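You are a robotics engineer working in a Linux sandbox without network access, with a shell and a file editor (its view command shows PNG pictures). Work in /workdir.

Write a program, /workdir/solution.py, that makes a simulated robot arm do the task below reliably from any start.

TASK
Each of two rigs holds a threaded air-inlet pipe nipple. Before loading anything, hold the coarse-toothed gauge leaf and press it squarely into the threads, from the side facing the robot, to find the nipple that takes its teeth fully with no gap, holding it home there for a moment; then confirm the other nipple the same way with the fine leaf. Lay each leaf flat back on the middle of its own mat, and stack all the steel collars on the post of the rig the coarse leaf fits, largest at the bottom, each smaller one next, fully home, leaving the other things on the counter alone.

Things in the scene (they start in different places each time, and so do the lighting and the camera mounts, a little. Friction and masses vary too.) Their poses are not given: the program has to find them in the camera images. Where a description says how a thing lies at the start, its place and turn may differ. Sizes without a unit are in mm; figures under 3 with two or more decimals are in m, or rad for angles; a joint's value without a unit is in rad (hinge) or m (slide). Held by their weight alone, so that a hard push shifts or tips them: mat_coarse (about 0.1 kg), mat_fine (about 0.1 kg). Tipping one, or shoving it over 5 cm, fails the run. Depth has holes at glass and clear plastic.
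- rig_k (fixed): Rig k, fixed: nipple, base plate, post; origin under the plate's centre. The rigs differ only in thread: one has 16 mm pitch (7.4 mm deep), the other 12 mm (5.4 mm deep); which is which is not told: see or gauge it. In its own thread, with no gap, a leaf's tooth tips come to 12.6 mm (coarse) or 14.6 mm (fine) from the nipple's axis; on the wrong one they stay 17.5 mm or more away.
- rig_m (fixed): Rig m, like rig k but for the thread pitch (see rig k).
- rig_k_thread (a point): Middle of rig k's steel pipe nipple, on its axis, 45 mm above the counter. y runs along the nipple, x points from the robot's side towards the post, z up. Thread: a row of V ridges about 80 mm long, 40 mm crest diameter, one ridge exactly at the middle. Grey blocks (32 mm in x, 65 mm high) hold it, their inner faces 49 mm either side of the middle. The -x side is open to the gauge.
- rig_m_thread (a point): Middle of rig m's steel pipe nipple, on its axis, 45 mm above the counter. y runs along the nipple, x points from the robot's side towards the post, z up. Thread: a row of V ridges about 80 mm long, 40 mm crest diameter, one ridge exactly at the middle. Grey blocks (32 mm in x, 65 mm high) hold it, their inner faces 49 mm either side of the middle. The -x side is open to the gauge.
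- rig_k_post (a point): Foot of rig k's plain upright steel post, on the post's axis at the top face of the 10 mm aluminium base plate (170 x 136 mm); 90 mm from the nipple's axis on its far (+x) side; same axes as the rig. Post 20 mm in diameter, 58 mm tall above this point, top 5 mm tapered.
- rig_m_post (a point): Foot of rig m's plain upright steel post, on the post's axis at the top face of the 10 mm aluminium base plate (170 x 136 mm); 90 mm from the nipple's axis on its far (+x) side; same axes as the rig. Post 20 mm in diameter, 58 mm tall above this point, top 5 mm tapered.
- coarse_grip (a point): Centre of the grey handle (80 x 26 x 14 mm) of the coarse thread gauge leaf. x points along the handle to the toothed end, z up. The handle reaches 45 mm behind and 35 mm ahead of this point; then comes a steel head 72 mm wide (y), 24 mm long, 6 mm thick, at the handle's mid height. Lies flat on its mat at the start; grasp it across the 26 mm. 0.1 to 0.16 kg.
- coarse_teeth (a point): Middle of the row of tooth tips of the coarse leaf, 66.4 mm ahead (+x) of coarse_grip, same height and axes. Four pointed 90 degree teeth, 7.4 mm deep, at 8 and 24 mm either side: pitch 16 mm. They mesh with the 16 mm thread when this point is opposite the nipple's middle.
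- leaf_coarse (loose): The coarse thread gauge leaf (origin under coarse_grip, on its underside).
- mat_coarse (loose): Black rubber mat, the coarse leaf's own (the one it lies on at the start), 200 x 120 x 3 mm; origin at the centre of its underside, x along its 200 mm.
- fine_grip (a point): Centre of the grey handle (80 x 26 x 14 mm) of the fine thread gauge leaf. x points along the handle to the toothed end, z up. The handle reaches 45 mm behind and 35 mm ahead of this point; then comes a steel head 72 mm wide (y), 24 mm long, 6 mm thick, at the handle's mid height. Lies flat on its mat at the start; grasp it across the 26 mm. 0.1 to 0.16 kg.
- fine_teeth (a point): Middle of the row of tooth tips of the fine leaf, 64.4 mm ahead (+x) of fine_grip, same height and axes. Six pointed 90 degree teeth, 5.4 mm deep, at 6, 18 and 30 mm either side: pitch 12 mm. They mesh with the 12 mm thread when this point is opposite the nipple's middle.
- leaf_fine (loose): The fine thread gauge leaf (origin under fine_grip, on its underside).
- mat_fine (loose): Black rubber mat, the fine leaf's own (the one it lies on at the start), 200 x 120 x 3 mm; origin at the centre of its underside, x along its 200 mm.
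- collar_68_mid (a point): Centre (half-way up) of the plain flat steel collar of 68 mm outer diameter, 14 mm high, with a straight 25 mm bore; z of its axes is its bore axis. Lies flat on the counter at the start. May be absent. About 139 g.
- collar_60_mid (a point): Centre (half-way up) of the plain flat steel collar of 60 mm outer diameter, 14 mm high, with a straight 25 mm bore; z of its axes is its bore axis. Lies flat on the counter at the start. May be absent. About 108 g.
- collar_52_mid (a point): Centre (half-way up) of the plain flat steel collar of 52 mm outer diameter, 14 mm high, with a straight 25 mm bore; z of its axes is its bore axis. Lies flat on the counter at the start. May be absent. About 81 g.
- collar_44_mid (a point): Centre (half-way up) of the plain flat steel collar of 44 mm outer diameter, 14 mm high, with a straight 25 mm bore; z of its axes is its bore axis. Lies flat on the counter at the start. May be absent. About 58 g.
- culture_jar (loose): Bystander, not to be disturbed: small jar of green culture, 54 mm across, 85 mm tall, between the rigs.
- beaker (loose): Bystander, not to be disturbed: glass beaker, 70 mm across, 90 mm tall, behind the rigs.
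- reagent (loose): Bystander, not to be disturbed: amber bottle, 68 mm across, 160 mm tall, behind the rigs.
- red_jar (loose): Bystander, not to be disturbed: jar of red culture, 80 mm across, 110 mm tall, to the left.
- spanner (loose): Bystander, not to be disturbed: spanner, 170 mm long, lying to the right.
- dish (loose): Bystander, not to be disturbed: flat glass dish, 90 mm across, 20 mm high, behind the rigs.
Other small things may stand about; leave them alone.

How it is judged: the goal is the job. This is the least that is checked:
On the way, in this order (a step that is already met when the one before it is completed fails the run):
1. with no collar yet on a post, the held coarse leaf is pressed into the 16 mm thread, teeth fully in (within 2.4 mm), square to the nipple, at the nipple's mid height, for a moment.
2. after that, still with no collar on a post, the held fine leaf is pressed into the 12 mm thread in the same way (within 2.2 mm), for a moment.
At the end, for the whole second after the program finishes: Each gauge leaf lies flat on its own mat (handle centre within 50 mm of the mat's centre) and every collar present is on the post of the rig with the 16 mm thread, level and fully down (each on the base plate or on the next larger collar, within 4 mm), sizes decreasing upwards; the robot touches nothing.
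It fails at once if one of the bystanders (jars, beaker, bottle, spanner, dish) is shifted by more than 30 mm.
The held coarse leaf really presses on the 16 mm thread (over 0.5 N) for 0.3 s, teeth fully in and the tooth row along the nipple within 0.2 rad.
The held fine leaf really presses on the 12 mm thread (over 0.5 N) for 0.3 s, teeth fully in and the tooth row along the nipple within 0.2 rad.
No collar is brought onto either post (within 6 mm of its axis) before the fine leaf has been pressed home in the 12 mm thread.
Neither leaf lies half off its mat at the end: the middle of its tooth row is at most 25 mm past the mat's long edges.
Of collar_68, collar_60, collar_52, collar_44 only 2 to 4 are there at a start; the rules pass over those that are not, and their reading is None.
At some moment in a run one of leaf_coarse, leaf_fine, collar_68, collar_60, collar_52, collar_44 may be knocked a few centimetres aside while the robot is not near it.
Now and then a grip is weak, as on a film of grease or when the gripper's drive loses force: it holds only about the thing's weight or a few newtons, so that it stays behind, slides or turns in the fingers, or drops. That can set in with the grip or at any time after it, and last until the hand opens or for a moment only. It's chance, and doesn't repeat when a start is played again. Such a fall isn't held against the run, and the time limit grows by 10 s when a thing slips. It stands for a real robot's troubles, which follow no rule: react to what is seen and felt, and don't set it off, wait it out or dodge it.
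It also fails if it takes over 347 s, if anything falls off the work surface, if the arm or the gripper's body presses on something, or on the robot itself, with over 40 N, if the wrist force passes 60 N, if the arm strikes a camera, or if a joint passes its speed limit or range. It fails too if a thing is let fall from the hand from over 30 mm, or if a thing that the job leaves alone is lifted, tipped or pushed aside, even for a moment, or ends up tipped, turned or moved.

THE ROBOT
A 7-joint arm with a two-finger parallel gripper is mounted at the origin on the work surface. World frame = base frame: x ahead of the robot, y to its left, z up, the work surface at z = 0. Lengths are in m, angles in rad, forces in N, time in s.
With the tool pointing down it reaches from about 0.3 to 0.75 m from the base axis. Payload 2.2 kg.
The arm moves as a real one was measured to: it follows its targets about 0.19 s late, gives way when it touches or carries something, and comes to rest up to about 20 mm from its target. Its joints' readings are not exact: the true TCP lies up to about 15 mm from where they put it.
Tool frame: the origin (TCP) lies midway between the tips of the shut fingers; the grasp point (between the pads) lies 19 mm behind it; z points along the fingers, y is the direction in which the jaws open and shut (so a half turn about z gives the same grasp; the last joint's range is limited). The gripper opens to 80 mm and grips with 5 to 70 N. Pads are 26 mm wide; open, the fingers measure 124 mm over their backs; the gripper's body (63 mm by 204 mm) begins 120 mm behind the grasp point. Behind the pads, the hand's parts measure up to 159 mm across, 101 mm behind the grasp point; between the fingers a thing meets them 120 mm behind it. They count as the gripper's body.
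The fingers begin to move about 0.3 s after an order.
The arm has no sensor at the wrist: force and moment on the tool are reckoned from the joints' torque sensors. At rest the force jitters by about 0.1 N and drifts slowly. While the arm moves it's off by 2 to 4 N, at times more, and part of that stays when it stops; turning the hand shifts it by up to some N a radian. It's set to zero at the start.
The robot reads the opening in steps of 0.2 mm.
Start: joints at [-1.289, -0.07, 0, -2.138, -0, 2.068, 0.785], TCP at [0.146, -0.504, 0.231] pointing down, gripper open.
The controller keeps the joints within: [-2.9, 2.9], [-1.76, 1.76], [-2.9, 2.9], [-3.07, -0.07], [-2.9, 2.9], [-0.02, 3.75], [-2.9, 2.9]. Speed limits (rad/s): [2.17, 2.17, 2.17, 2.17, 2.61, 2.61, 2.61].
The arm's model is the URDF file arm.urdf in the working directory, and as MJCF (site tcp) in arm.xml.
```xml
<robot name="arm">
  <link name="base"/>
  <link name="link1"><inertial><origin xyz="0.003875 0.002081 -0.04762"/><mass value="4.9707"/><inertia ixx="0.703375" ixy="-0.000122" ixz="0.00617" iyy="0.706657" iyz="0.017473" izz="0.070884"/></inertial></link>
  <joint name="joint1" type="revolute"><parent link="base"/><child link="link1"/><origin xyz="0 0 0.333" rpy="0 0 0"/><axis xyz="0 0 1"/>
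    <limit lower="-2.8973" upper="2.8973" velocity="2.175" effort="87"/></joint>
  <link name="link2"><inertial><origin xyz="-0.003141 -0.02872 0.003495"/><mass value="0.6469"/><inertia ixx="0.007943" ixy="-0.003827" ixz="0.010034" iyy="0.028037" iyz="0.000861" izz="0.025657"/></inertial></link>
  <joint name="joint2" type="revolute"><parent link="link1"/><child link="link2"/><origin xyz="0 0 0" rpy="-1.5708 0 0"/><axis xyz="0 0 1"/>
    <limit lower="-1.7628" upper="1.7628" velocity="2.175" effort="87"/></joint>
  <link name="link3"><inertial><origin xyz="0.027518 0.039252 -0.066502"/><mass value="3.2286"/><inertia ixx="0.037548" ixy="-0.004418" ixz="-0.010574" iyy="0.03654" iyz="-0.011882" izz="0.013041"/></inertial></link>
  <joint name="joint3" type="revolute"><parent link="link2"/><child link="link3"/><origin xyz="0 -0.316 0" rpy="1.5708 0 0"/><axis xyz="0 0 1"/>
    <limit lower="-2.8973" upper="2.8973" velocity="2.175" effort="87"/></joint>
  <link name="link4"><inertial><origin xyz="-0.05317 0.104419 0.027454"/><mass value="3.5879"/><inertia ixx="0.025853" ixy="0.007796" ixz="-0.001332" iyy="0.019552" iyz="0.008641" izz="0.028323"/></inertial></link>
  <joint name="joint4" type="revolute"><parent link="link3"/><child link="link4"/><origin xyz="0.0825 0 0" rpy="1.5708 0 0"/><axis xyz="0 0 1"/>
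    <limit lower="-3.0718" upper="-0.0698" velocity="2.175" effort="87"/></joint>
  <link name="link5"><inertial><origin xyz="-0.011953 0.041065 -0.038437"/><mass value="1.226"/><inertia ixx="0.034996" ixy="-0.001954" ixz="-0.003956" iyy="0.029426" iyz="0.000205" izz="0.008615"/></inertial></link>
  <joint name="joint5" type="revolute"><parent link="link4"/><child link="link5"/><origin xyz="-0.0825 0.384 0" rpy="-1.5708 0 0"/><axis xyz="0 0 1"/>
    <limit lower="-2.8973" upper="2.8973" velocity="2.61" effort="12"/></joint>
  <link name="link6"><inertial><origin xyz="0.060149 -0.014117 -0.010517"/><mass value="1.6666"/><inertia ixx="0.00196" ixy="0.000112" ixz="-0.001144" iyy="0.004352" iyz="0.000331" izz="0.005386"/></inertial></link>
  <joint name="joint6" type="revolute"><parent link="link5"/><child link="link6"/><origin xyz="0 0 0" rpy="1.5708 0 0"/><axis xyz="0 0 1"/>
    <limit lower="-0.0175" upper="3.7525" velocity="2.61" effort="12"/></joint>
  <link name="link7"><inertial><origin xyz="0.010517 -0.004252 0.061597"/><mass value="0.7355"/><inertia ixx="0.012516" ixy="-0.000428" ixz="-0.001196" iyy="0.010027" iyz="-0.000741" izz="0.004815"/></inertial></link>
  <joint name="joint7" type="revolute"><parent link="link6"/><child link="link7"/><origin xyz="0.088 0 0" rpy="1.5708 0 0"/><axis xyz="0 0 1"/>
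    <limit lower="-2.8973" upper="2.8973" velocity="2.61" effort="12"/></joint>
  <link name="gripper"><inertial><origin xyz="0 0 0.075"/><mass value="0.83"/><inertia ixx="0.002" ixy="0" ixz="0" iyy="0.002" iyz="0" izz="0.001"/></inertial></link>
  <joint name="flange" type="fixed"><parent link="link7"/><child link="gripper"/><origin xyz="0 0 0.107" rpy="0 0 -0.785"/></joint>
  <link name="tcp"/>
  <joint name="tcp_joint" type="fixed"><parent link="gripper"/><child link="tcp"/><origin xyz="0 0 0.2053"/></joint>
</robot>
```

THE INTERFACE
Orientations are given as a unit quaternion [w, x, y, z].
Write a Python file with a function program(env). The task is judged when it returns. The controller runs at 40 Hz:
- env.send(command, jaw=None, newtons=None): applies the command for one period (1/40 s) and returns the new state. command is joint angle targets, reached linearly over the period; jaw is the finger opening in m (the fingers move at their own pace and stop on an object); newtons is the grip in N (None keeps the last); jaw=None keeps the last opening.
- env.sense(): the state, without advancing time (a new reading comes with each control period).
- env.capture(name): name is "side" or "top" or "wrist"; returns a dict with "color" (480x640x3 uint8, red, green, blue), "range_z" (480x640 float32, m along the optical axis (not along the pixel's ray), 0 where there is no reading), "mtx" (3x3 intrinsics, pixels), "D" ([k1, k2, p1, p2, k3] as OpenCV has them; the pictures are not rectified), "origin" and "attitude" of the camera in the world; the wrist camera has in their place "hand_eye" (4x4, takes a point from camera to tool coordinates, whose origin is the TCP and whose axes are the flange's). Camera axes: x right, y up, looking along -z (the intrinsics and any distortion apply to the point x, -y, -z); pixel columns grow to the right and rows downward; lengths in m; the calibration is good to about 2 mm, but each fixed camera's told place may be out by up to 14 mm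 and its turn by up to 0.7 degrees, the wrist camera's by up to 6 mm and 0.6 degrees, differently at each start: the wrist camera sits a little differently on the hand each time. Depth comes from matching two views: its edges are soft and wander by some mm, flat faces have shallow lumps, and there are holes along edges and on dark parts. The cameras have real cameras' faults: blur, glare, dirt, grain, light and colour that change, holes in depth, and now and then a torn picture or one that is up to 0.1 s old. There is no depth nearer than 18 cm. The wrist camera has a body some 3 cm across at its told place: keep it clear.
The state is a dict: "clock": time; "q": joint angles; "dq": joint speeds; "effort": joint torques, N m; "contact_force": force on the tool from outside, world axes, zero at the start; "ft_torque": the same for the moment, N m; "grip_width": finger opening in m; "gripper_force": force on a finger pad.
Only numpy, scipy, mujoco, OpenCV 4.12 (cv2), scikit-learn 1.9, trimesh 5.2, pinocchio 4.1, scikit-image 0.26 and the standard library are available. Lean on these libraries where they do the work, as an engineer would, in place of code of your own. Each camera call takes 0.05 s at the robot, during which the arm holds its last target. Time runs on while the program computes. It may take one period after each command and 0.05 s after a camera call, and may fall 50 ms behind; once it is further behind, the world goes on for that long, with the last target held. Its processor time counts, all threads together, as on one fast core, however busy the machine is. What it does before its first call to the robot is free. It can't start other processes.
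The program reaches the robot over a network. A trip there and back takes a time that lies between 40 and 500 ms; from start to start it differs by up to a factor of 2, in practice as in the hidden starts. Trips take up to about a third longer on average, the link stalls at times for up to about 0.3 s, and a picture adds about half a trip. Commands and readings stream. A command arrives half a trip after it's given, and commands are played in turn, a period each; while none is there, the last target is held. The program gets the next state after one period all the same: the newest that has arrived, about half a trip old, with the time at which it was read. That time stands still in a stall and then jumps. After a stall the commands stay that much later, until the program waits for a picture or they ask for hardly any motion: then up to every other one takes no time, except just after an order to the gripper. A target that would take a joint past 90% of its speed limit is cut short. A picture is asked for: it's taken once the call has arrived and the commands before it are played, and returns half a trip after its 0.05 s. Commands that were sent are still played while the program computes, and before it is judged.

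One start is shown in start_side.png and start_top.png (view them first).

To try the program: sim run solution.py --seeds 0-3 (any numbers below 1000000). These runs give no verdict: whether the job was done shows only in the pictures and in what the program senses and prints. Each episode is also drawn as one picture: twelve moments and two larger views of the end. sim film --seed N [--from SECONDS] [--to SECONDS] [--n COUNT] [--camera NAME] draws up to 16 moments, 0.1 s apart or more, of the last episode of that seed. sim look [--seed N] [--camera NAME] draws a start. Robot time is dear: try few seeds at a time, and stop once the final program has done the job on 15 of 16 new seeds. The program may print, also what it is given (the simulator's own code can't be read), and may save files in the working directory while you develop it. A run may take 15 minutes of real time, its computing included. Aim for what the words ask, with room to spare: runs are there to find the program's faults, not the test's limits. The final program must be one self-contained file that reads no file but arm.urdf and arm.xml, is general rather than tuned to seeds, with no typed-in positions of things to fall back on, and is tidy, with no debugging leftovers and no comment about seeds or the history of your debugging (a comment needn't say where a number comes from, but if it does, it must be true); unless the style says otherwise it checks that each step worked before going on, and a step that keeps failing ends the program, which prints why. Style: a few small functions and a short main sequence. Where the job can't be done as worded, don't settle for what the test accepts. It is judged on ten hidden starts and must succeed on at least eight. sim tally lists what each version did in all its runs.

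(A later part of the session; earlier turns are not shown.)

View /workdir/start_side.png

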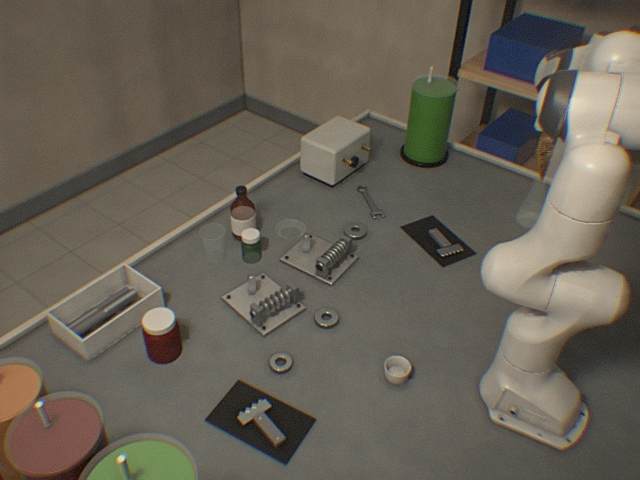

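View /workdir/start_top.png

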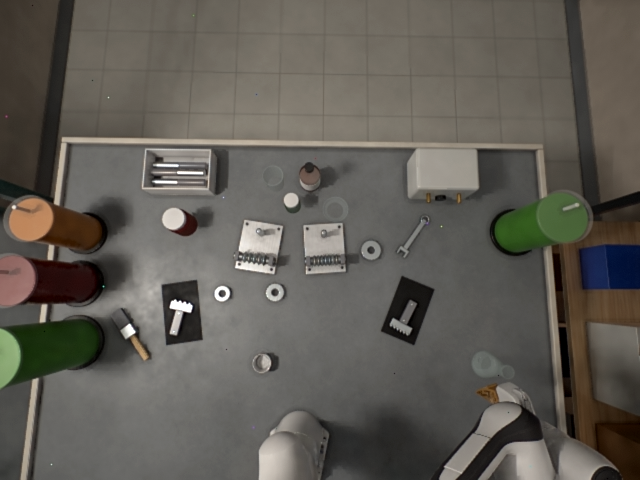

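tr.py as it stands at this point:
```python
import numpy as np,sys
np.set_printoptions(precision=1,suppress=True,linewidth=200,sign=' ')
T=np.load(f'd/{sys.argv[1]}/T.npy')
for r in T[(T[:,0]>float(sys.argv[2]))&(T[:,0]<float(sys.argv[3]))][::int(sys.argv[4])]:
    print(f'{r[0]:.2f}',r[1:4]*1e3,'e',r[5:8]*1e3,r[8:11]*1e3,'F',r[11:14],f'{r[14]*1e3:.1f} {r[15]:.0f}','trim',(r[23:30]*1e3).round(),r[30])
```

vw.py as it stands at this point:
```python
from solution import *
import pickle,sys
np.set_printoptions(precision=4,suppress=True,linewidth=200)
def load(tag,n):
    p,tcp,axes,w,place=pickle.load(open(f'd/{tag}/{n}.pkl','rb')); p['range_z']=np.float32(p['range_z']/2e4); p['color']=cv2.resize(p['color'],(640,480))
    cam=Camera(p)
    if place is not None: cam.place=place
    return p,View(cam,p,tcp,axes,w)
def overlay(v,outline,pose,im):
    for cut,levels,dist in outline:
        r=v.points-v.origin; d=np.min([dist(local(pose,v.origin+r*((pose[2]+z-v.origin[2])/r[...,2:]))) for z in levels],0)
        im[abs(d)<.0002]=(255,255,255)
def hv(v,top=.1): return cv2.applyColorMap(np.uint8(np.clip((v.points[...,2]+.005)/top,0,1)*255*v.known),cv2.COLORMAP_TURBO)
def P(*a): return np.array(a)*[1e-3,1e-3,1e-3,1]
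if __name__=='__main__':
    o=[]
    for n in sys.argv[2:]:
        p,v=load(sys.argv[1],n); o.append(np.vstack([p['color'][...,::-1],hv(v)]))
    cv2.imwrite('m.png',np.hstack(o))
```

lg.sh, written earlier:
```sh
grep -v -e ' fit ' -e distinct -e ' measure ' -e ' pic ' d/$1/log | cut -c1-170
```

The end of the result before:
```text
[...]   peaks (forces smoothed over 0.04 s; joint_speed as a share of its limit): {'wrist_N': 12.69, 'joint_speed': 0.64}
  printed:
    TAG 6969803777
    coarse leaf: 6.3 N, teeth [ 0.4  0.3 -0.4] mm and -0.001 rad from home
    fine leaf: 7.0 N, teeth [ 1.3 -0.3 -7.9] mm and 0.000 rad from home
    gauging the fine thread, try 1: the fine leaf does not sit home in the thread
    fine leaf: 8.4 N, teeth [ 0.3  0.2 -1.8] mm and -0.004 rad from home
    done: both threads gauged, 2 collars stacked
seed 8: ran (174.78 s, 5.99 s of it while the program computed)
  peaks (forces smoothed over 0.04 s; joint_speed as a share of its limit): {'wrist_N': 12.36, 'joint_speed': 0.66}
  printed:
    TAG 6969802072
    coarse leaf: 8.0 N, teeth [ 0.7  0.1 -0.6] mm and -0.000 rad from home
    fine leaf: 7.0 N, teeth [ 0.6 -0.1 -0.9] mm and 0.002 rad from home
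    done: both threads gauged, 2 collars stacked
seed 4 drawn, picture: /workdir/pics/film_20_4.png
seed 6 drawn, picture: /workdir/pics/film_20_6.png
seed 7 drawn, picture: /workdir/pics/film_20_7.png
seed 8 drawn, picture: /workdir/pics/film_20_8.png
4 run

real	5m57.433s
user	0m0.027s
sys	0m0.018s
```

```bash
cd /workdir; head -50 d/6969800661/log | tail -28 | cut -c1-170; bash lg.sh 6969800661 | sed -n 12,60p; echo; bash lg.sh 6969803777 | sed -n 20,50p; grep -h settle d/69698*/log | awk '{print $4}' | sort | uniq -c | tr '\n' ' '
```

```text
  12.1 fit ([462.8 -265.2 -0.2 -0.000] 0.052) dt=0.0
  12.1 fit ([451.7 21.9 -0.7 0.000] 0.041) dt=0.0
  12.1 fit ([442.5 15.5 -0.7 0.000] 0.053) dt=0.0
  12.1 fit ([455.6 23.8 -0.7 0.000] 0.047) dt=0.0
  12.1 fit ([451.1 21.5 -0.7 0.000] 0.133) dt=0.0
  12.1 collars {0.06:[462.2 -265.1 -0.2 0.000] 0.044:[451.1 21.5 -0.7 0.000]} dt=0.0
  16.7 pic 7
  16.7 distinct ((0.798 [539.2 109.4 0.0 0.200]))
  16.7 fit ([537.6 116.8 0.0 0.162] 0.459) dt=0.0
  16.7 fit ([537.6 116.8 0.0 0.162] 0.573) dt=0.0
  18.9 pic 8
  18.9 distinct ((0.783 [569.9 -276.2 0.0 0.100]))
  18.9 fit ([570.3 -279.2 0.0 0.114] 0.670) dt=0.0
  18.9 fit ([570.4 -279.1 0.0 0.113] 0.550) dt=0.0
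  18.9 tell_apart {fine:(0 [537.6 116.8 0.0 0.162]) coarse:(1 [570.3 -279.2 0.0 0.114])} dt=6.8
  20.6 pic 9
  20.6 distinct ((0.881 [369.4 -419.3 0.0 5.425]))
  20.6 fit ([368.1 -418.0 3.0 5.479] 0.287) dt=0.0
  20.6 fit ([368.0 -417.9 3.0 5.480] 0.254) dt=0.0
  23.7 pic 10
  23.7 distinct ((0.897 [541.7 311.7 0.0 0.000]) (0.594 [593.7 319.7 0.0 1.575]))
  23.7 fit ([542.8 312.7 3.0 0.032] 0.230) dt=0.0
  23.7 fit ([542.6 312.8 3.0 0.031] 0.262) dt=0.0
  23.7 tell_apart {coarse:(0 [368.1 -418.0 3.0 5.479]) fine:(1 [542.6 312.8 3.0 0.031])} dt=4.8
  26.8 pic 11
  26.8 distinct ((0.526 [432.2 -453.3 0.0 1.575]))
  26.8 pick_up FAIL a thing is no longer where it was seen [330.5 -377.4 196.4 -0.849]
  27.9 empty_hand None dt=1.1
  48.3 settle None dt=2.1 [401.3 -320.2 23.7 -0.083] [-0.9  1.   1.3] [-1.7 -0.   1.5] F [-4.8  0.1  0.5] 0.044 0.000
  53.0 settle None dt=4.0 [399.3 -315.8 5.1 -0.084] [ 1.1 -3.4 -0. ] [-7.5 -1.1  2.3] F [-4.7 -0.1 -1.1] 0.044 0.000
  54.1 set_jaw 0.024 dt=1.1 [399.0 -313.9 5.2 -0.083] [ 1.4 -5.3 -0.2] [-8.3 -1.6  1.4] F [-2.7 -1.1  0.3] 0.024 39.700
  55.4 in_hand [-5.1 -0.0 -4.9 -0.021] dt=0.0
  55.4 pick_up [-5.1 -0.0 -4.9 -0.021] dt=17.1
  58.1 in_hand [-5.1 0.1 -5.7 -0.025] dt=0.0
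  61.5 settle None dt=2.8 [471.7 -290.3 43.3 0.142] [-0.6  0.2  0.4] [0.4 0.9 0.2] F [-5.5 -0.4 -1.1] 0.024 39.700
  61.8 in_hand [-5.0 0.1 -5.1 -0.025] dt=0.0
  63.0 settle None dt=0.9 [477.8 -288.2 42.5 0.151] [ 0.6 -1.2  0.7] [-1.3  0.9 -7.8] F [-4.  -1.2 -2. ] 0.024 39.700
  66.1 bear_on None dt=1.3 [496.7 -287.4 42.9 0.143] [-0.5  0.1  0.2] [ 0.1 -1.3  0.1] F [-10.8  -3.   -1.5] 0.024 39.700
  67.2 press_home [-4.8 0.2 -5.3 -0.028] dt=11.8
  71.2 push True dt=1.4 [348.7 -434.5 8.0 -0.258] [ 0.6 -0.5 -3.2] [0.6 6.  3.8] F [-7.1  1.4  5.6] 0.024 39.700
  72.3 set_jaw 0.035 dt=0.8 [349.4 -435.4 7.5 -0.255] [-0.2  0.4 -0.5] [0.7 9.1 1.2] F [-3.8 -0.   0.9] 0.035 0.000
  74.2 lay_on_mat None dt=6.9
  77.3 choose_grasp [8.0 0.0 5.0 0.000] dt=0.0
  83.0 settle None dt=2.8 [551.4 313.5 28.1 0.035] [-0.2 -0.4 -0.1] [-0.4  1.5 -1.7] F [-3.6  0.7 -1.8] 0.044 0.000
  86.0 settle None dt=2.4 [552.2 314.5 8.3 0.033] [-0.9 -1.3 -0.3] [-3.   2.7  0. ] F [-5.1 -1.   1.1] 0.044 0.000
  86.9 set_jaw 0.024 dt=0.8 [552.4 313.9 8.2 0.032] [-1.2 -0.8 -0.2] [-2.4  2.7  0.7] F [-5.8  0.3  1.2] 0.024 40.000
  87.6 pick_up FAIL the part slipped from the fingers [556.1 312.4 26.4 0.023]
  89.3 empty_hand None dt=1.7
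 100.0 collars {0.06:[468.1 -260.9 -0.1 0.000] 0.044:[450.2 22.7 -0.7 0.000]} dt=0.0
 100.0 pair ([543.2 309.6 3.0 0.022] [337.9 -431.5 3.0 5.990]) dt=0.0
 104.2 choose_grasp [8.0 0.0 5.0 0.000] dt=0.0
 109.0 settle None dt=2.1 [553.4 315.1 26.9 0.028] [-1.8 -1.5  1.1] [-0.9  2.7  1.1] F [-4.2 -2.6  0.4] 0.044 0.000
 112.5 settle None dt=2.9 [552.3 314.9 7.0 0.029] [-0.7 -1.3  1. ] [-2.5  1.3  0.6] F [-4.  -0.9 -1. ] 0.044 0.000
 113.5 set_jaw 0.022 dt=1.0 [551.9 313.8 6.6 0.028] [-0.3 -0.2  1.4] [ 0.2 -0.7  1.7] F [-4.1 -0.  -1.1] 0.022 40.000
 114.8 in_hand [-8.4 -0.1 -3.7 0.003] dt=0.0
 114.8 pick_up [-8.4 -0.1 -3.7 0.003] dt=14.8
 118.0 in_hand [-8.3 -0.1 -3.9 0.003] dt=0.0
 119.4 settle None dt=0.8 [442.9 104.1 41.5 0.163] [0.3 0.8 0.4] [ 0.9 -0.6  1.3] F [-5.  -2.1 -1. ] 0.022 40.000
 119.8 in_hand [-8.3 0.0 -3.8 0.003] dt=0.0
 121.5 settle None dt=1.4 [451.6 106.0 41.5 0.158] [-1.4 -0.2  0.2] [-0.9  0.4  6. ] F [-4.2 -1.  -1.3] 0.022 40.000
 125.0 bear_on None dt=1.7 [468.6 108.7 41.5 0.164] [-0.7  0.1  0.3] [ 0.5 -1.9  0.1] F [-9.5 -4.1 -2.6] 0.022 40.000
 126.1 press_home [-8.3 -0.2 -4.0 0.001] dt=11.3
 130.0 push True dt=1.1 [570.1 314.5 8.0 0.128] [0.2 0.2 2.1] [1.2 2.1 0.5] F [-7.7 -2.3  4.3] 0.022 40.000
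 131.0 set_jaw 0.034 dt=0.8 [571.3 313.4 6.4 0.126] [-1.   1.3  0.6] [2.4 2.7 2.8] F [-4.4 -1.3  2.2] 0.034 0.300
 132.9 lay_on_mat None dt=6.8
 143.8 collars {0.06:[465.4 -259.5 -0.1 0.000] 0.044:[451.1 21.7 -0.7 -0.000]} dt=0.0
 143.8 pair ([561.6 310.7 3.0 0.114] [341.6 -434.4 3.0 5.994]) dt=0.0
 146.7 choose_grasp [0.0 0.0 5.0 -0.501] dt=0.0
 152.0 settle None dt=2.7 [471.9 -257.1 25.0 -0.504] [ 0.  -0.1 -0. ] [-0.5  1.6  3. ] F [-2.8 -0.3 -1.3] 0.078 0.000
 155.6 settle None dt=2.9 [472.8 -258.2 4.5 -0.502] [-0.9  1.   0.4] [1.1 1.5 1. ] F [-2.  -1.3  0.4] 0.078 0.000
 156.6 set_jaw 0.053 dt=1.0 [472.2 -257.8 4.2 -0.502] [-0.3  0.6  0.8] [ 0.1 -0.7  0.9] F [-3.2 -1.4  0.3] 0.053 40.000
 157.6 in_hand [-0.3 0.1 -4.3 0.501] dt=0.0
 157.6 pick_up [-0.3 0.1 -4.3 0.501] dt=13.8
 160.3 in_hand [-0.3 0.1 -4.4 -0.000] dt=0.0
 162.6 settle None dt=1.8 [661.1 -274.0 81.5 0.116] [-1.6  0.9  0.9] [-0.5  3.1 -0.6] F [-3.2 -2.8 -1.6] 0.053 40.000
 162.9 in_hand [-0.2 0.1 -4.3 -0.000] dt=0.0
 166.9 settle None dt=3.7 [659.6 -273.8 76.4 0.111] [-0.5  0.8 -0. ] [1.4 1.  1.9] F [-4.7 -1.9 -1.6] 0.053 40.000

  49.5 set_jaw 0.035 dt=0.9 [445.8 -392.5 6.5 -0.405] [-0.8 -3.4  0.8] [-3.7  1.9 -5.8] F [-0.2  0.6  1.2] 0.035 0.000
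  51.3 lay_on_mat None dt=7.0
  54.7 choose_grasp [8.0 0.0 5.0 0.000] dt=0.0
  59.0 settle None dt=1.6 [411.0 451.4 28.0 0.730] [-1.7 -1.   0. ] [-1.4  2.8 -1. ] F [-5.3  0.9 -1.4] 0.044 0.000
  62.2 settle None dt=2.6 [410.4 451.0 8.1 0.729] [-1.1 -0.5 -0.1] [1.3 1.3 0.9] F [-2.8  0.4  1. ] 0.044 0.000
  63.2 set_jaw 0.024 dt=1.0 [409.9 450.3 7.6 0.729] [-0.6  0.2  0.4] [ 3.2 -0.1  1. ] F [-3.   0.9  1. ] 0.024 40.000
  64.2 in_hand [-8.3 -0.2 -4.8 0.005] dt=0.0
  64.2 pick_up [-8.3 -0.2 -4.8 0.005] dt=13.0
  67.2 in_hand [-8.0 0.0 -4.9 0.002] dt=0.0
  68.5 settle None dt=0.7 [498.7 250.7 43.9 -0.142] [-0.3 -0.7 -1.1] [-1.4  2.6  3.2] F [-3.3 -0.5 -0.7] 0.024 40.000
  68.7 in_hand [-8.1 -0.0 -4.5 0.001] dt=0.0
  69.8 settle None dt=0.8 [506.2 248.1 42.5 -0.136] [-0.9  0.2  0. ] [1.4 3.7 2.7] F [-2.2 -0.2 -1.2] 0.020 40.000
  72.9 bear_on None dt=1.4 [525.5 244.5 42.2 -0.134] [-2.4  1.4  0.4] [-0.1 -1.3  0.9] F [-9.1  2.  -1.2] 0.020 40.000
  74.0 press_home FAIL the fine leaf does not sit home in the thread [523.9 244.3 40.6 -0.131]
  77.8 push True dt=1.1 [409.3 450.3 10.4 0.730] [-0.   0.1  0.1] [-0.7  2.  -0.8] F [-6.8 -2.5  5.8] 0.020 40.000
  78.8 set_jaw 0.032 dt=0.8 [408.6 449.6 8.3 0.729] [0.6 0.8 1. ] [1.6 0.5 0.1] F [-3.2 -1.2 -0.2] 0.032 0.000
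  80.9 empty_hand None dt=6.9
  90.6 collars {0.06:[510.2 199.1 -0.3 0.000] 0.044:[536.8 -303.6 -0.5 0.000]} dt=0.0
  90.6 pair ([403.1 438.5 3.0 0.724] [431.3 -391.9 3.0 5.846]) dt=0.0
  95.0 choose_grasp [8.0 0.0 5.0 0.000] dt=0.0
  99.4 settle None dt=2.0 [410.8 451.2 26.3 0.734] [-1.8 -1.4  1.6] [ 0.6  1.6 -0.4] F [-3.3 -1.3 -1.7] 0.044 0.000
 102.6 settle None dt=2.6 [410.1 451.2 8.4 0.732] [-1.1 -1.4 -0.4] [-3.   1.7  1.2] F [-3.7 -0.4  1.4] 0.044 0.000
 103.4 set_jaw 0.021 dt=0.9 [409.8 450.6 8.0 0.732] [-0.7 -0.8  0. ] [-0.9  0.3  1.4] F [-4.3 -0.2  1.6] 0.021 40.000
 104.4 in_hand [-8.9 0.0 -5.4 0.000] dt=0.0
 104.4 pick_up [-8.9 0.0 -5.4 0.000] dt=13.8
 107.4 in_hand [-8.8 -0.1 -5.5 -0.000] dt=0.0
 108.7 settle None dt=0.7 [499.2 251.2 44.7 -0.139] [-0.2 -1.2 -1.2] [-1.6  3.   2. ] F [-2.9  0.8 -3.2] 0.021 40.000
 108.9 in_hand [-8.8 0.0 -5.2 -0.002] dt=0.0
 109.7 settle None dt=0.5 [505.8 247.6 42.9 -0.142] [0.2 0.7 0.3] [-0.1  3.6  9.8] F [-1.2  1.3 -2.8] 0.021 40.000
 113.3 bear_on None dt=1.8 [524.7 245.2 42.2 -0.135] [-0.9  0.7  1. ] [ 0.7 -3.5  3.3] F [-9.1  3.6 -1. ] 0.021 40.000
 114.4 press_home [-9.1 0.1 -5.5 -0.004] dt=10.0
      1 dt=0.3       2 dt=0.4       1 dt=0.5       1 dt=0.6       6 dt=0.7       5 dt=0.8       2 dt=0.9       1 dt=1.1       2 dt=1.2       5 dt=1.3       3 dt=1.4       5 dt=1.5       3 dt=1.6       3 dt=1.7       4 dt=1.8       4 dt=1.9       2 dt=2.0       2 dt=2.1       1 dt=2.4       1 dt=2.5       3 dt=2.6       1 dt=2.7       4 dt=2.8       3 dt=2.9       1 dt=3.0       2 dt=3.2       2 dt=3.7       4 dt=4.0
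```

```bash
cd /workdir; python tr.py 6969803777 68.4 73.5 4 | cut -c1-108; python tr.py 6969803777 102.6 104.4 3 | cut -c1-108;  python tr.py 6969800661 86 88 3 | cut -c1-108; grep -e ' pic ' -e ' measure ' d/6969803777/log | sed -n 28,50p; sim film --seed 7 --from 68.5 --to 73.5 --n 8 --camera wrist
```

```text
68.41 [ 498.4  249.9   42.9] e [ 0.1 -0.5 -0.8] [-1.   1.8  3.2] F [-2.8 -0.4 -1.8] 23.5 40 trim [ -1.  -7. 
68.49 [ 498.4  249.9   42.9] e [-0.2 -0.7 -1. ] [-1.3  2.5  3.2] F [-3.6 -0.3 -0.2] 23.5 40 trim [ -2.  -7. 
68.85 [ 500.2  249.5   42.8] e [-0.3 -0.7 -0.9] [-1.3  2.3  3.2] F [-3.6  0.3 -0.5] 20.0 40 trim [ -2.  -6. 
68.95 [ 504.4  248.5   42.6] e [-0.3 -0.7 -0.8] [-1.2  2.2  3.2] F [-3.4  0.3 -1.2] 19.7 40 trim [ -3.  -6. 
69.05 [ 505.3  248.3   42.5] e [-0.8 -0.5 -0.9] [-1.3  2.5  3.9] F [-2.8  0.2 -1.8] 19.7 40 trim [ -3.  -5. 
69.15 [ 505.3  248.3   42.5] e [-1.2 -0.3 -1. ] [-1.8  3.7  7. ] F [-2.4  0.5 -1.3] 19.7 40 trim [ -3.  -5. 
69.25 [ 505.3  248.3   42.5] e [ 0.5 -0.3 -1. ] [-1.7  4.4 10.7] F [-3.1  0.  -0.4] 19.7 40 trim [ -4.  -5. 
69.36 [ 505.3  248.3   42.5] e [ 0.4  0.5 -0.4] [-0.9  3.7 11.5] F [-3.3  0.1 -0.9] 19.7 40 trim [ -5.  -4. 
69.46 [ 505.3  248.3   42.5] e [ 0.5  0.8  0.1] [  0.    2.8  10.2] F [-2.9  1.6 -0.8] 19.7 40 trim [-6. -4.
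69.55 [ 505.3  248.3   42.5] e [ 0.2  0.7  0.2] [ 0.5  2.9  7.8] F [-2.3  0.3 -2.1] 19.7 40 trim [-7. -4.  2
69.65 [ 505.3  248.3   42.5] e [-0.4  0.4  0.1] [ 1.   3.3  5.2] F [-2.4 -0.4 -2. ] 19.7 40 trim [-8. -4.  3
69.76 [ 505.3  248.3   42.5] e [-0.8  0.2  0. ] [ 1.3  3.7  3.1] F [-2.   0.6 -1. ] 19.7 40 trim [ -9.  -4. 
69.86 [ 505.4  248.3   42.5] e [-1.1  0.2 -0. ] [ 1.6  3.8  1.7] F [-2.2  1.3 -2. ] 19.7 40 trim [-10.  -4. 
69.95 [ 505.8  248.3   42.5] e [-1.4  0.3 -0. ] [ 1.9  3.9  0.6] F [-2.9  1.  -2.8] 19.7 40 trim [-11.  -4. 
70.06 [ 506.4  248.2   42.5] e [-1.6  0.5 -0.1] [ 2.3  3.9 -0.5] F [-3.1  1.2 -2.3] 19.7 40 trim [-11.  -4. 
70.16 [ 507.3  248.1   42.5] e [-1.8  0.7 -0.2] [ 2.6  4.1 -1.4] F [-3.7  1.3 -1.6] 19.7 40 trim [-12.  -4. 
70.25 [ 508.4  247.9   42.5] e [-1.9  0.9 -0.2] [ 2.7  4.2 -2.1] F [-3.   1.2 -1.1] 19.7 40 trim [-13.  -4. 
70.34 [ 509.6  247.8   42.5] e [-1.9  1.  -0.2] [ 2.3  4.  -2.3] F [-3.2  1.3 -1.1] 19.7 40 trim [-14.  -4. 
70.45 [ 511.   247.6   42.5] e [-2.   1.  -0.3] [ 1.3  3.6 -2.2] F [-3.8  1.8 -2.5] 19.7 40 trim [-14.  -4. 
70.55 [ 512.4  247.4   42.5] e [-1.9  0.9 -0.3] [ 0.1  3.1 -2. ] F [-1.7  1.3 -1.7] 19.7 40 trim [-14.  -3. 
70.65 [ 513.9  247.2   42.5] e [-1.9  0.7 -0.2] [-1.1  2.8 -1.7] F [-1.9  1.6 -2.4] 19.7 40 trim [-14.  -3. 
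70.75 [ 515.4  247.    42.5] e [-1.9  0.3 -0.2] [-2.3  2.6 -1.4] F [-3.8  2.1 -1.6] 19.7 40 trim [-14.  -3. 
70.86 [ 516.8  246.8   42.5] e [-2.  -0.1 -0.1] [-3.5  2.6 -1.2] F [-3.7  2.5 -0.5] 19.7 40 trim [-14.  -3. 
70.96 [ 518.2  246.6   42.5] e [-1.9 -0.5  0. ] [-4.4  2.6 -1. ] F [-3.1  1.7  0.1] 19.7 40 trim [-14.  -3. 
71.06 [ 519.5  246.4   42.5] e [-1.8 -0.7  0.1] [-4.5  2.3 -0.8] F [-2.5  1.8  0.3] 19.7 40 trim [-13.  -3. 
71.16 [ 520.6  246.3   42.5] e [-1.6 -0.7  0.2] [-4.   1.7 -0.5] F [-2.5  1.  -0.2] 19.7 40 trim [-13.  -3. 
71.25 [ 521.6  246.2   42.5] e [-1.4 -0.6  0.2] [-3.2  1.2 -0.3] F [-3.9  1.7 -0. ] 19.7 40 trim [-12.  -4. 
71.36 [ 522.4  246.1   42.5] e [-1.3 -0.5  0.2] [-2.1  0.6 -0. ] F [-4.   0.3 -1.3] 19.7 40 trim [-12.  -4. 
71.45 [ 522.9  246.    42.5] e [-1.1 -0.4  0.2] [-1.3  0.2  0.1] F [-4.6  1.4 -2.2] 19.7 40 trim [-12.  -4. 
71.55 [ 523.2  246.    42.5] e [-0.9 -0.5  0.1] [-0.8 -0.   0.2] F [-5.2  1.3 -1.4] 19.7 40 trim [-12.  -5. 
71.66 [ 523.2  246.    42.5] e [-0.9 -0.4  0.1] [-0.3 -0.2  0.2] F [-3.8  0.3 -0.7] 19.7 40 trim [-13.  -4. 
71.74 [ 523.2  246.    42.5] e [-0.6 -0.4  0.2] [ 0.  -0.4  0.2] F [-3.4  0.3 -0.7] 19.7 40 trim [-14.  -3. 
71.85 [ 523.2  246.    42.5] e [-0.6 -0.2  0.1] [ 0.  -0.2  0.5] F [-3.4  0.2 -1.1] 19.7 40 trim [-15.  -1. 
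71.95 [ 523.2  246.    42.5] e [-1.1  0.3 -0.1] [-0.   0.1  1.3] F [-4.   0.4 -1. ] 19.7 40 trim [-16.  -0. 
72.06 [ 523.2  246.    42.5] e [-1.7  1.  -0.3] [ 0.1  0.4  2. ] F [-5.6  2.3 -0.2] 19.7 40 trim [-17.   1. 
72.16 [ 523.2  246.    42.5] e [-1.7  1.1 -0.3] [ 0.1  0.3  1.6] F [-5.6  1.5 -1. ] 19.7 40 trim [-18.   2. 
72.25 [ 523.2  246.    42.5] e [-1.8  1.1 -0.2] [ 0.1  0.1  1.6] F [-6.3  1.4 -1.2] 19.7 40 trim [-20.   4. 
72.36 [ 523.2  246.    42.5] e [-2.   1.2 -0.1] [-0.1 -0.2  1.6] F [-7.4  2.1 -1. ] 19.7 40 trim [-21.   5. 
72.45 [ 523.2  246.    42.5] e [-2.2  1.3 -0. ] [-0.2 -0.5  1.5] F [-7.8  2.1 -0.9] 19.7 40 trim [-21.   5. 
72.56 [ 523.2  246.    42.5] e [-2.3  1.4  0.1] [-0.3 -0.9  1.4] F [-8.8  2.  -0.9] 19.7 40 trim [-21.   5. 
72.65 [ 523.2  246.    42.5] e [-2.4  1.4  0.3] [-0.2 -1.2  1.2] F [-8.8  1.9 -0.8] 19.7 40 trim [-21.   5. 
72.75 [ 523.2  246.    42.5] e [-2.4  1.4  0.4] [-0.1 -1.3  1. ] F [-9.5  1.6 -1.1] 19.7 40 trim [-21.   5. 
72.85 [ 523.2  246.    42.5] e [-2.4  1.4  0.4] [-0.1 -1.3  0.9] F [-9.2  2.  -1.2] 19.7 40 trim [-21.   5. 
72.95 [ 523.2  246.    42.5] e [-2.4  1.4  0.4] [-0.1 -1.3  0.9] F [-9.1  1.8 -1.2] 19.7 40 trim [-20.   4. 
72.99 [ 523.2  246.    42.5] e [-2.4  1.4  0.4] [-0.1 -1.3  0.9] F [-8.9  1.9 -1. ] 19.7 40 trim [-20.   4. 
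73.16 [ 523.2  246.    42.5] e [-2.4  1.4  0.4] [-0.1 -1.3  0.9] F [-8.9  1.9 -1.2] 19.7 40 trim [-20.   4. 
73.26 [ 523.2  246.    42.5] e [-2.4  1.4  0.4] [-0.1 -1.3  0.9] F [-9.   2.1 -1.4] 19.7 40 trim [-20.   4. 
102.61 [ 409.1  449.9    8. ] e [-1.  -1.3 -0.3] [-2.7  1.5  1.2] F [-4.2 -0.7  1.5] 43.9 0 trim [-5. -4.  1
102.69 [ 409.1  449.9    8. ] e [-0.9 -1.1 -0.2] [-2.1  1.1  1.2] F [-4.7 -1.2  1.3] 43.9 0 trim [-5. -4.  1
102.74 [ 409.1  449.9    8. ] e [-0.8 -1.  -0.1] [-1.7  0.8  1.3] F [-4.8 -0.8  2.1] 43.9 0 trim [-5. -4.  1
102.84 [ 409.1  449.9    8. ] e [-0.7 -0.9 -0. ] [-1.2  0.4  1.3] F [-4.5 -0.1  1.9] 43.9 0 trim [-5. -4.  1
102.92 [ 409.1  449.9    8. ] e [-0.7 -0.8 -0. ] [-1.   0.3  1.3] F [-4.3 -0.1  2. ] 43.9 0 trim [-5. -4.  1
102.99 [ 409.1  449.9    8. ] e [-0.7 -0.8  0. ] [-1.   0.3  1.3] F [-4.3 -0.   1.8] 43.9 0 trim [-5. -4.  1
103.07 [ 409.1  449.9    8. ] e [-0.7 -0.8  0. ] [-1.   0.3  1.3] F [-4.4 -0.3  1.7] 40.0 0 trim [-5. -4.  1
103.13 [ 409.1  449.9    8. ] e [-0.7 -0.8  0. ] [-1.   0.3  1.3] F [-4.5  0.   1.6] 34.1 0 trim [-5. -4.  1
103.21 [ 409.1  449.9    8. ] e [-0.7 -0.8  0. ] [-1.   0.3  1.3] F [-4.4 -0.   1.7] 26.6 0 trim [-5. -4.  1
103.28 [ 409.1  449.9    8. ] e [-0.7 -0.8  0. ] [-0.9  0.3  1.4] F [-4.2 -0.3  1.7] 21.4 40 trim [-5. -4.  
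103.36 [ 409.1  449.9    8. ] e [-0.7 -0.8  0. ] [-0.9  0.3  1.4] F [-4.3 -0.1  1.7] 21.1 40 trim [-5. -4.  
103.43 [ 409.1  449.9    8.3] e [-0.7 -0.8  0. ] [-0.9  0.3  1.4] F [-4.4 -0.2  1.6] 21.1 40 trim [-6. -4.  
103.51 [ 409.1  449.9   11.9] e [-0.7 -0.8  0. ] [-0.9  0.3  1.4] F [-4.4 -0.1  1.7] 21.1 40 trim [-6. -5.  
103.59 [ 409.1  449.9   18.1] e [-0.7 -0.8  0. ] [-0.9  0.3  1.4] F [-4.2 -0.   1.6] 21.1 40 trim [-6. -5.  
103.65 [ 409.1  449.9   25.1] e [-0.7 -0.8  0. ] [-0.9  0.3  1.4] F [-4.4 -0.1  1.7] 21.1 40 trim [-6. -6.  
103.73 [ 409.1  449.9   30.7] e [-0.7 -0.7  0.2] [-0.8  0.2  1.4] F [-4.6 -0.7  0.2] 21.1 40 trim [-6. -6.  
103.81 [ 409.1  449.9   33. ] e [-0.3  0.1  3.3] [ 1.9 -1.5  1.8] F [-3.7  1.3 -1.8] 21.1 40 trim [-6. -6.  
103.89 [ 409.1  449.9   33. ] e [-0.1  0.9  6.7] [ 5.  -2.7  2.5] F [-2.1  0.7 -2. ] 21.1 40 trim [-6. -6.  
103.96 [ 409.1  449.9   33. ] e [-0.6  1.1  9.6] [ 6.1 -2.3  3.4] F [-3.5  0.5 -2.7] 21.1 40 trim [-6. -6.  
104.03 [ 409.1  449.9   33. ] e [-1.4  0.9 10.2] [ 6.  -0.7  4.6] F [-4.3  0.8 -1.5] 21.1 40 trim [-6. -6.  
104.12 [ 409.1  449.9   33. ] e [-2.2  0.6  8.3] [ 5.2  1.1  5.3] F [-3.9 -0.2 -1. ] 21.1 40 trim [-6. -6.  
104.19 [ 409.1  449.9   33. ] e [-2.5  0.4  6.4] [ 4.9  1.9  5.6] F [-4.2 -0.2 -1.9] 21.1 40 trim [-6. -6.  
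104.26 [ 409.1  449.9   33. ] e [-2.5  0.5  6. ] [ 4.9  2.   5.7] F [-4.2 -0.  -2.8] 21.1 40 trim [-6. -6.  
86.03 [ 551.3  313.1    8. ] e [-0.9 -1.4 -0.3] [-3.   2.8 -0.1] F [-5.4 -0.8  1.5] 43.9 0 trim [-0. -2. -4.
86.09 [ 551.3  313.1    8. ] e [-1.  -1.2 -0.2] [-2.9  2.7  0.2] F [-5.5 -0.3  1.2] 43.9 0 trim [-0. -2. -4.
86.17 [ 551.3  313.1    8. ] e [-1.1 -1.1 -0.2] [-2.8  2.8  0.4] F [-5.3 -0.1  0.5] 43.9 0 trim [-0. -2. -4.
86.25 [ 551.3  313.1    8. ] e [-1.1 -0.9 -0.2] [-2.7  2.8  0.6] F [-5.5 -0.   1.2] 43.9 0 trim [-0. -2. -4.
86.33 [ 551.3  313.1    8. ] e [-1.2 -0.9 -0.2] [-2.7  2.8  0.7] F [-5.3 -0.3  0.9] 43.9 0 trim [-0. -2. -4.
86.38 [ 551.3  313.1    8. ] e [-1.2 -0.9 -0.2] [-2.7  2.8  0.7] F [-5.6 -0.2  1. ] 43.9 0 trim [-0. -2. -4.
86.47 [ 551.3  313.1    8. ] e [-1.2 -0.9 -0.2] [-2.7  2.8  0.7] F [-5.7 -0.4  1.1] 43.9 0 trim [-0. -2. -4.
86.55 [ 551.3  313.1    8. ] e [-1.2 -0.9 -0.2] [-2.7  2.8  0.7] F [-5.8 -0.2  1.3] 40.7 0 trim [-0. -2. -4.
86.62 [ 551.3  313.1    8. ] e [-1.2 -0.9 -0.2] [-2.7  2.8  0.7] F [-5.9 -0.5  1.4] 34.1 0 trim [-0. -2. -4.
86.70 [ 551.3  313.1    8. ] e [-1.2 -0.9 -0.2] [-2.7  2.8  0.7] F [-5.8 -1.   2. ] 26.6 1 trim [-0. -2. -4.
86.78 [ 551.3  313.1    8. ] e [-1.2 -0.8 -0.2] [-2.4  2.7  0.7] F [-5.9  0.   1.4] 23.5 40 trim [-0. -2. -4
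86.85 [ 551.3  313.1    8. ] e [-1.2 -0.8 -0.2] [-2.4  2.7  0.7] F [-5.7  0.2  1.1] 23.5 40 trim [-0. -2. -4
86.91 [ 551.3  313.1    8.3] e [-1.2 -0.8 -0.2] [-2.4  2.7  0.7] F [-5.8  0.1  1. ] 22.1 41 trim [-0. -2. -4
86.97 [ 551.3  313.1   11.9] e [-1.2 -0.8 -0.2] [-2.4  2.7  0.7] F [-6.1  0.6  0.9] 25.1 5 trim [-0. -2. -4.
87.08 [ 551.3  313.1   18.2] e [-1.2 -0.8 -0.2] [-2.4  2.7  0.7] F [-5.9  0.6  1. ] 25.4 3 trim [-1. -3. -4.
87.15 [ 551.3  313.1   25.1] e [-1.2 -0.8 -0.2] [-2.4  2.7  0.7] F [-5.8  0.6  1.2] 25.4 3 trim [-1. -3. -4.
87.22 [ 551.3  313.1   30.7] e [-1.2 -0.8  0.1] [-2.4  2.7  0.6] F [-5.9  0.6  1.2] 25.4 3 trim [-1. -3. -3.
87.30 [ 551.3  313.1   33. ] e [-1.2 -0.8  3.3] [-2.7  3.   0.7] F [-6.   0.9 -0.7] 25.4 3 trim [-1. -4. -3.
87.35 [ 551.3  313.1   33. ] e [-1.4 -0.8  8.3] [-2.7  3.7  1. ] F [-5.6  0.8 -0.8] 25.4 3 trim [-1. -4. -3.
87.43 [ 551.3  313.1   33. ] e [-2.4 -0.5 10.8] [-2.8  5.5  4.6] F [-4.1 -0.  -2.3] 24.4 3 trim [-1. -4. -3.
87.52 [ 551.3  313.1   33. ] e [-3.7  0.1 10.1] [-2.1  7.4  8. ] F [-4.7 -1.5 -1.2] 15.3 0 trim [-1. -4. -3.
87.60 [ 551.3  313.1   33. ] e [-4.8  0.7  6.6] [-0.9  9.6  9.7] F [-4.   1.1 -1.8] 9.2 0 trim [-1. -4. -3. 
87.67 [ 551.3  313.1   33. ] e [-5.5  1.   3.3] [-0.5 11.2 10.5] F [-3.5  0.1  0.6] 8.2 0 trim [ 0.  0.  0. 
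87.75 [ 551.3  313.1   33. ] e [-5.7  1.1  2. ] [-0.2 11.8 10.8] F [-6.5  0.6 -0.5] 8.0 0 trim [ 0.  0.  0. 
87.82 [ 551.3  313.1   33. ] e [-5.6  1.1  2. ] [  0.1  11.5  10.5] F [-5.6 -0.  -0.2] 8.0 0 trim [ 0.  0.  
87.89 [ 551.3  313.1   33. ] e [-4.8  0.9  2.4] [ 0.2  9.9  8.4] F [-5.1 -1.5 -0.5] 8.0 0 trim [ 0.  0.  0. 
87.97 [ 551.3  313.1   33. ] e [-3.9  0.4  2.8] [ 0.4  8.7  6.8] F [-5.1 -1.3 -0.6] 8.0 0 trim [ 0.  0.  0. 
  57.0 pic 19
  57.0 measure ([403.3 445.1 3.0 0.729] 0.008) dt=0.0
  64.2 pic 20
  64.2 measure ([405.9 443.8 22.5 0.727] 0.003) dt=0.0
  67.2 pic 21
  67.2 measure ([477.3 249.7 44.9 -0.141] 0.004) dt=0.0
  68.7 pic 22
  68.7 measure ([490.6 251.8 39.3 -0.141] 0.008) dt=0.0
  73.5 pic 23
  73.5 measure ([516.5 246.0 30.1 -0.137] 0.099) dt=0.0
  82.7 pic 24
  84.0 pic 25
  85.4 pic 26
  86.7 pic 27
  87.9 pic 28
  89.2 pic 29
  90.6 pic 30
  95.0 pic 31
  95.0 measure ([402.8 443.6 3.1 0.726] 0.005) dt=0.0
  97.0 pic 32
  97.0 measure ([403.1 444.5 3.0 0.733] 0.003) dt=0.0
 104.4 pic 33
 104.4 measure ([404.7 443.2 21.4 0.728] 0.007) dt=0.0
picture: /workdir/pics/part_0_7.png
```

View /workdir/pics/part_0_7.png

```bash
cd /workdir; python vw.py 6969803777 22 23 33; python - <<'E'
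import numpy as np,glob
for f in glob.glob('/workdir/d/*/T.npy'):
    T=np.load(f); h=T[:,15]>2; e=np.flatnonzero(np.diff(h.astype(int)))
    print(f[11:21],end=' ')
    for a,b in zip(e[::2],e[1::2]):
        if b-a>60: w=T[a+8:b-8,14]*1e3; print(f'[{w[0]:.1f} {w.min():.1f} {w[-1]:.1f} F{T[a+8:b-8,15].min():.0f}]',end=' ')
    print()
E
```

View /workdir/m.png

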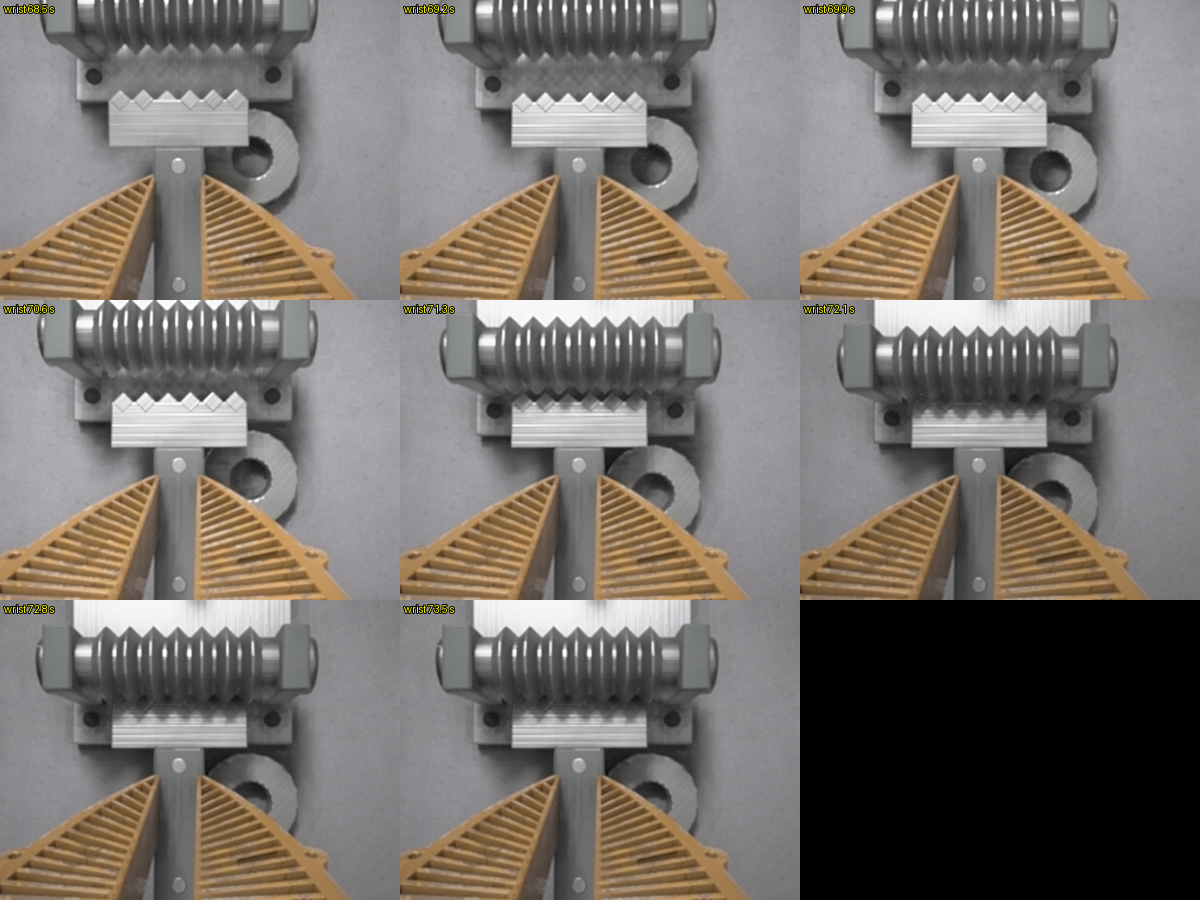

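```text
6969800661 [23.5 23.5 23.5 F40] [21.9 21.6 21.9 F40] [53.3 53.3 53.3 F40] [36.4 36.4 36.4 F40] 
2259220/T. [23.3 23.3 23.3 F50] [23.3 23.3 23.3 F50] [23.0 23.0 23.0 F50] [63.4 63.4 63.4 F50] [55.2 55.2 55.2 F50] [39.2 39.0 39.2 F50] 
6969803777 [23.5 23.5 23.5 F40] [23.5 19.7 20.0 F11] [21.1 21.1 21.4 F40] [53.1 53.1 53.1 F40] [36.4 36.4 36.4 F40] 
2264319/T. [23.3 23.3 23.3 F50] [23.5 23.3 23.3 F50] [23.5 20.4 20.4 F12] [60.9 60.9 60.9 F50] [60.9 60.9 60.9 F50] [60.6 60.6 60.6 F50] [60.6 60.4 60.6 F50] 
6969802072 [23.5 23.5 23.5 F40] [23.5 23.5 23.5 F40] [63.9 63.9 63.9 F40] [55.9 55.9 55.9 F40] 
2264322/T. [23.3 23.3 23.3 F50] [23.3 23.3 23.3 F50] [63.2 63.2 63.2 F50] [39.2 39.2 39.2 F50] 
6969803070 [23.5 23.5 23.5 F40] [23.5 23.5 23.5 F40] [64.4 64.2 64.2 F40] [48.2 48.2 48.2 F40] [40.0 40.0 40.0 F40]
```

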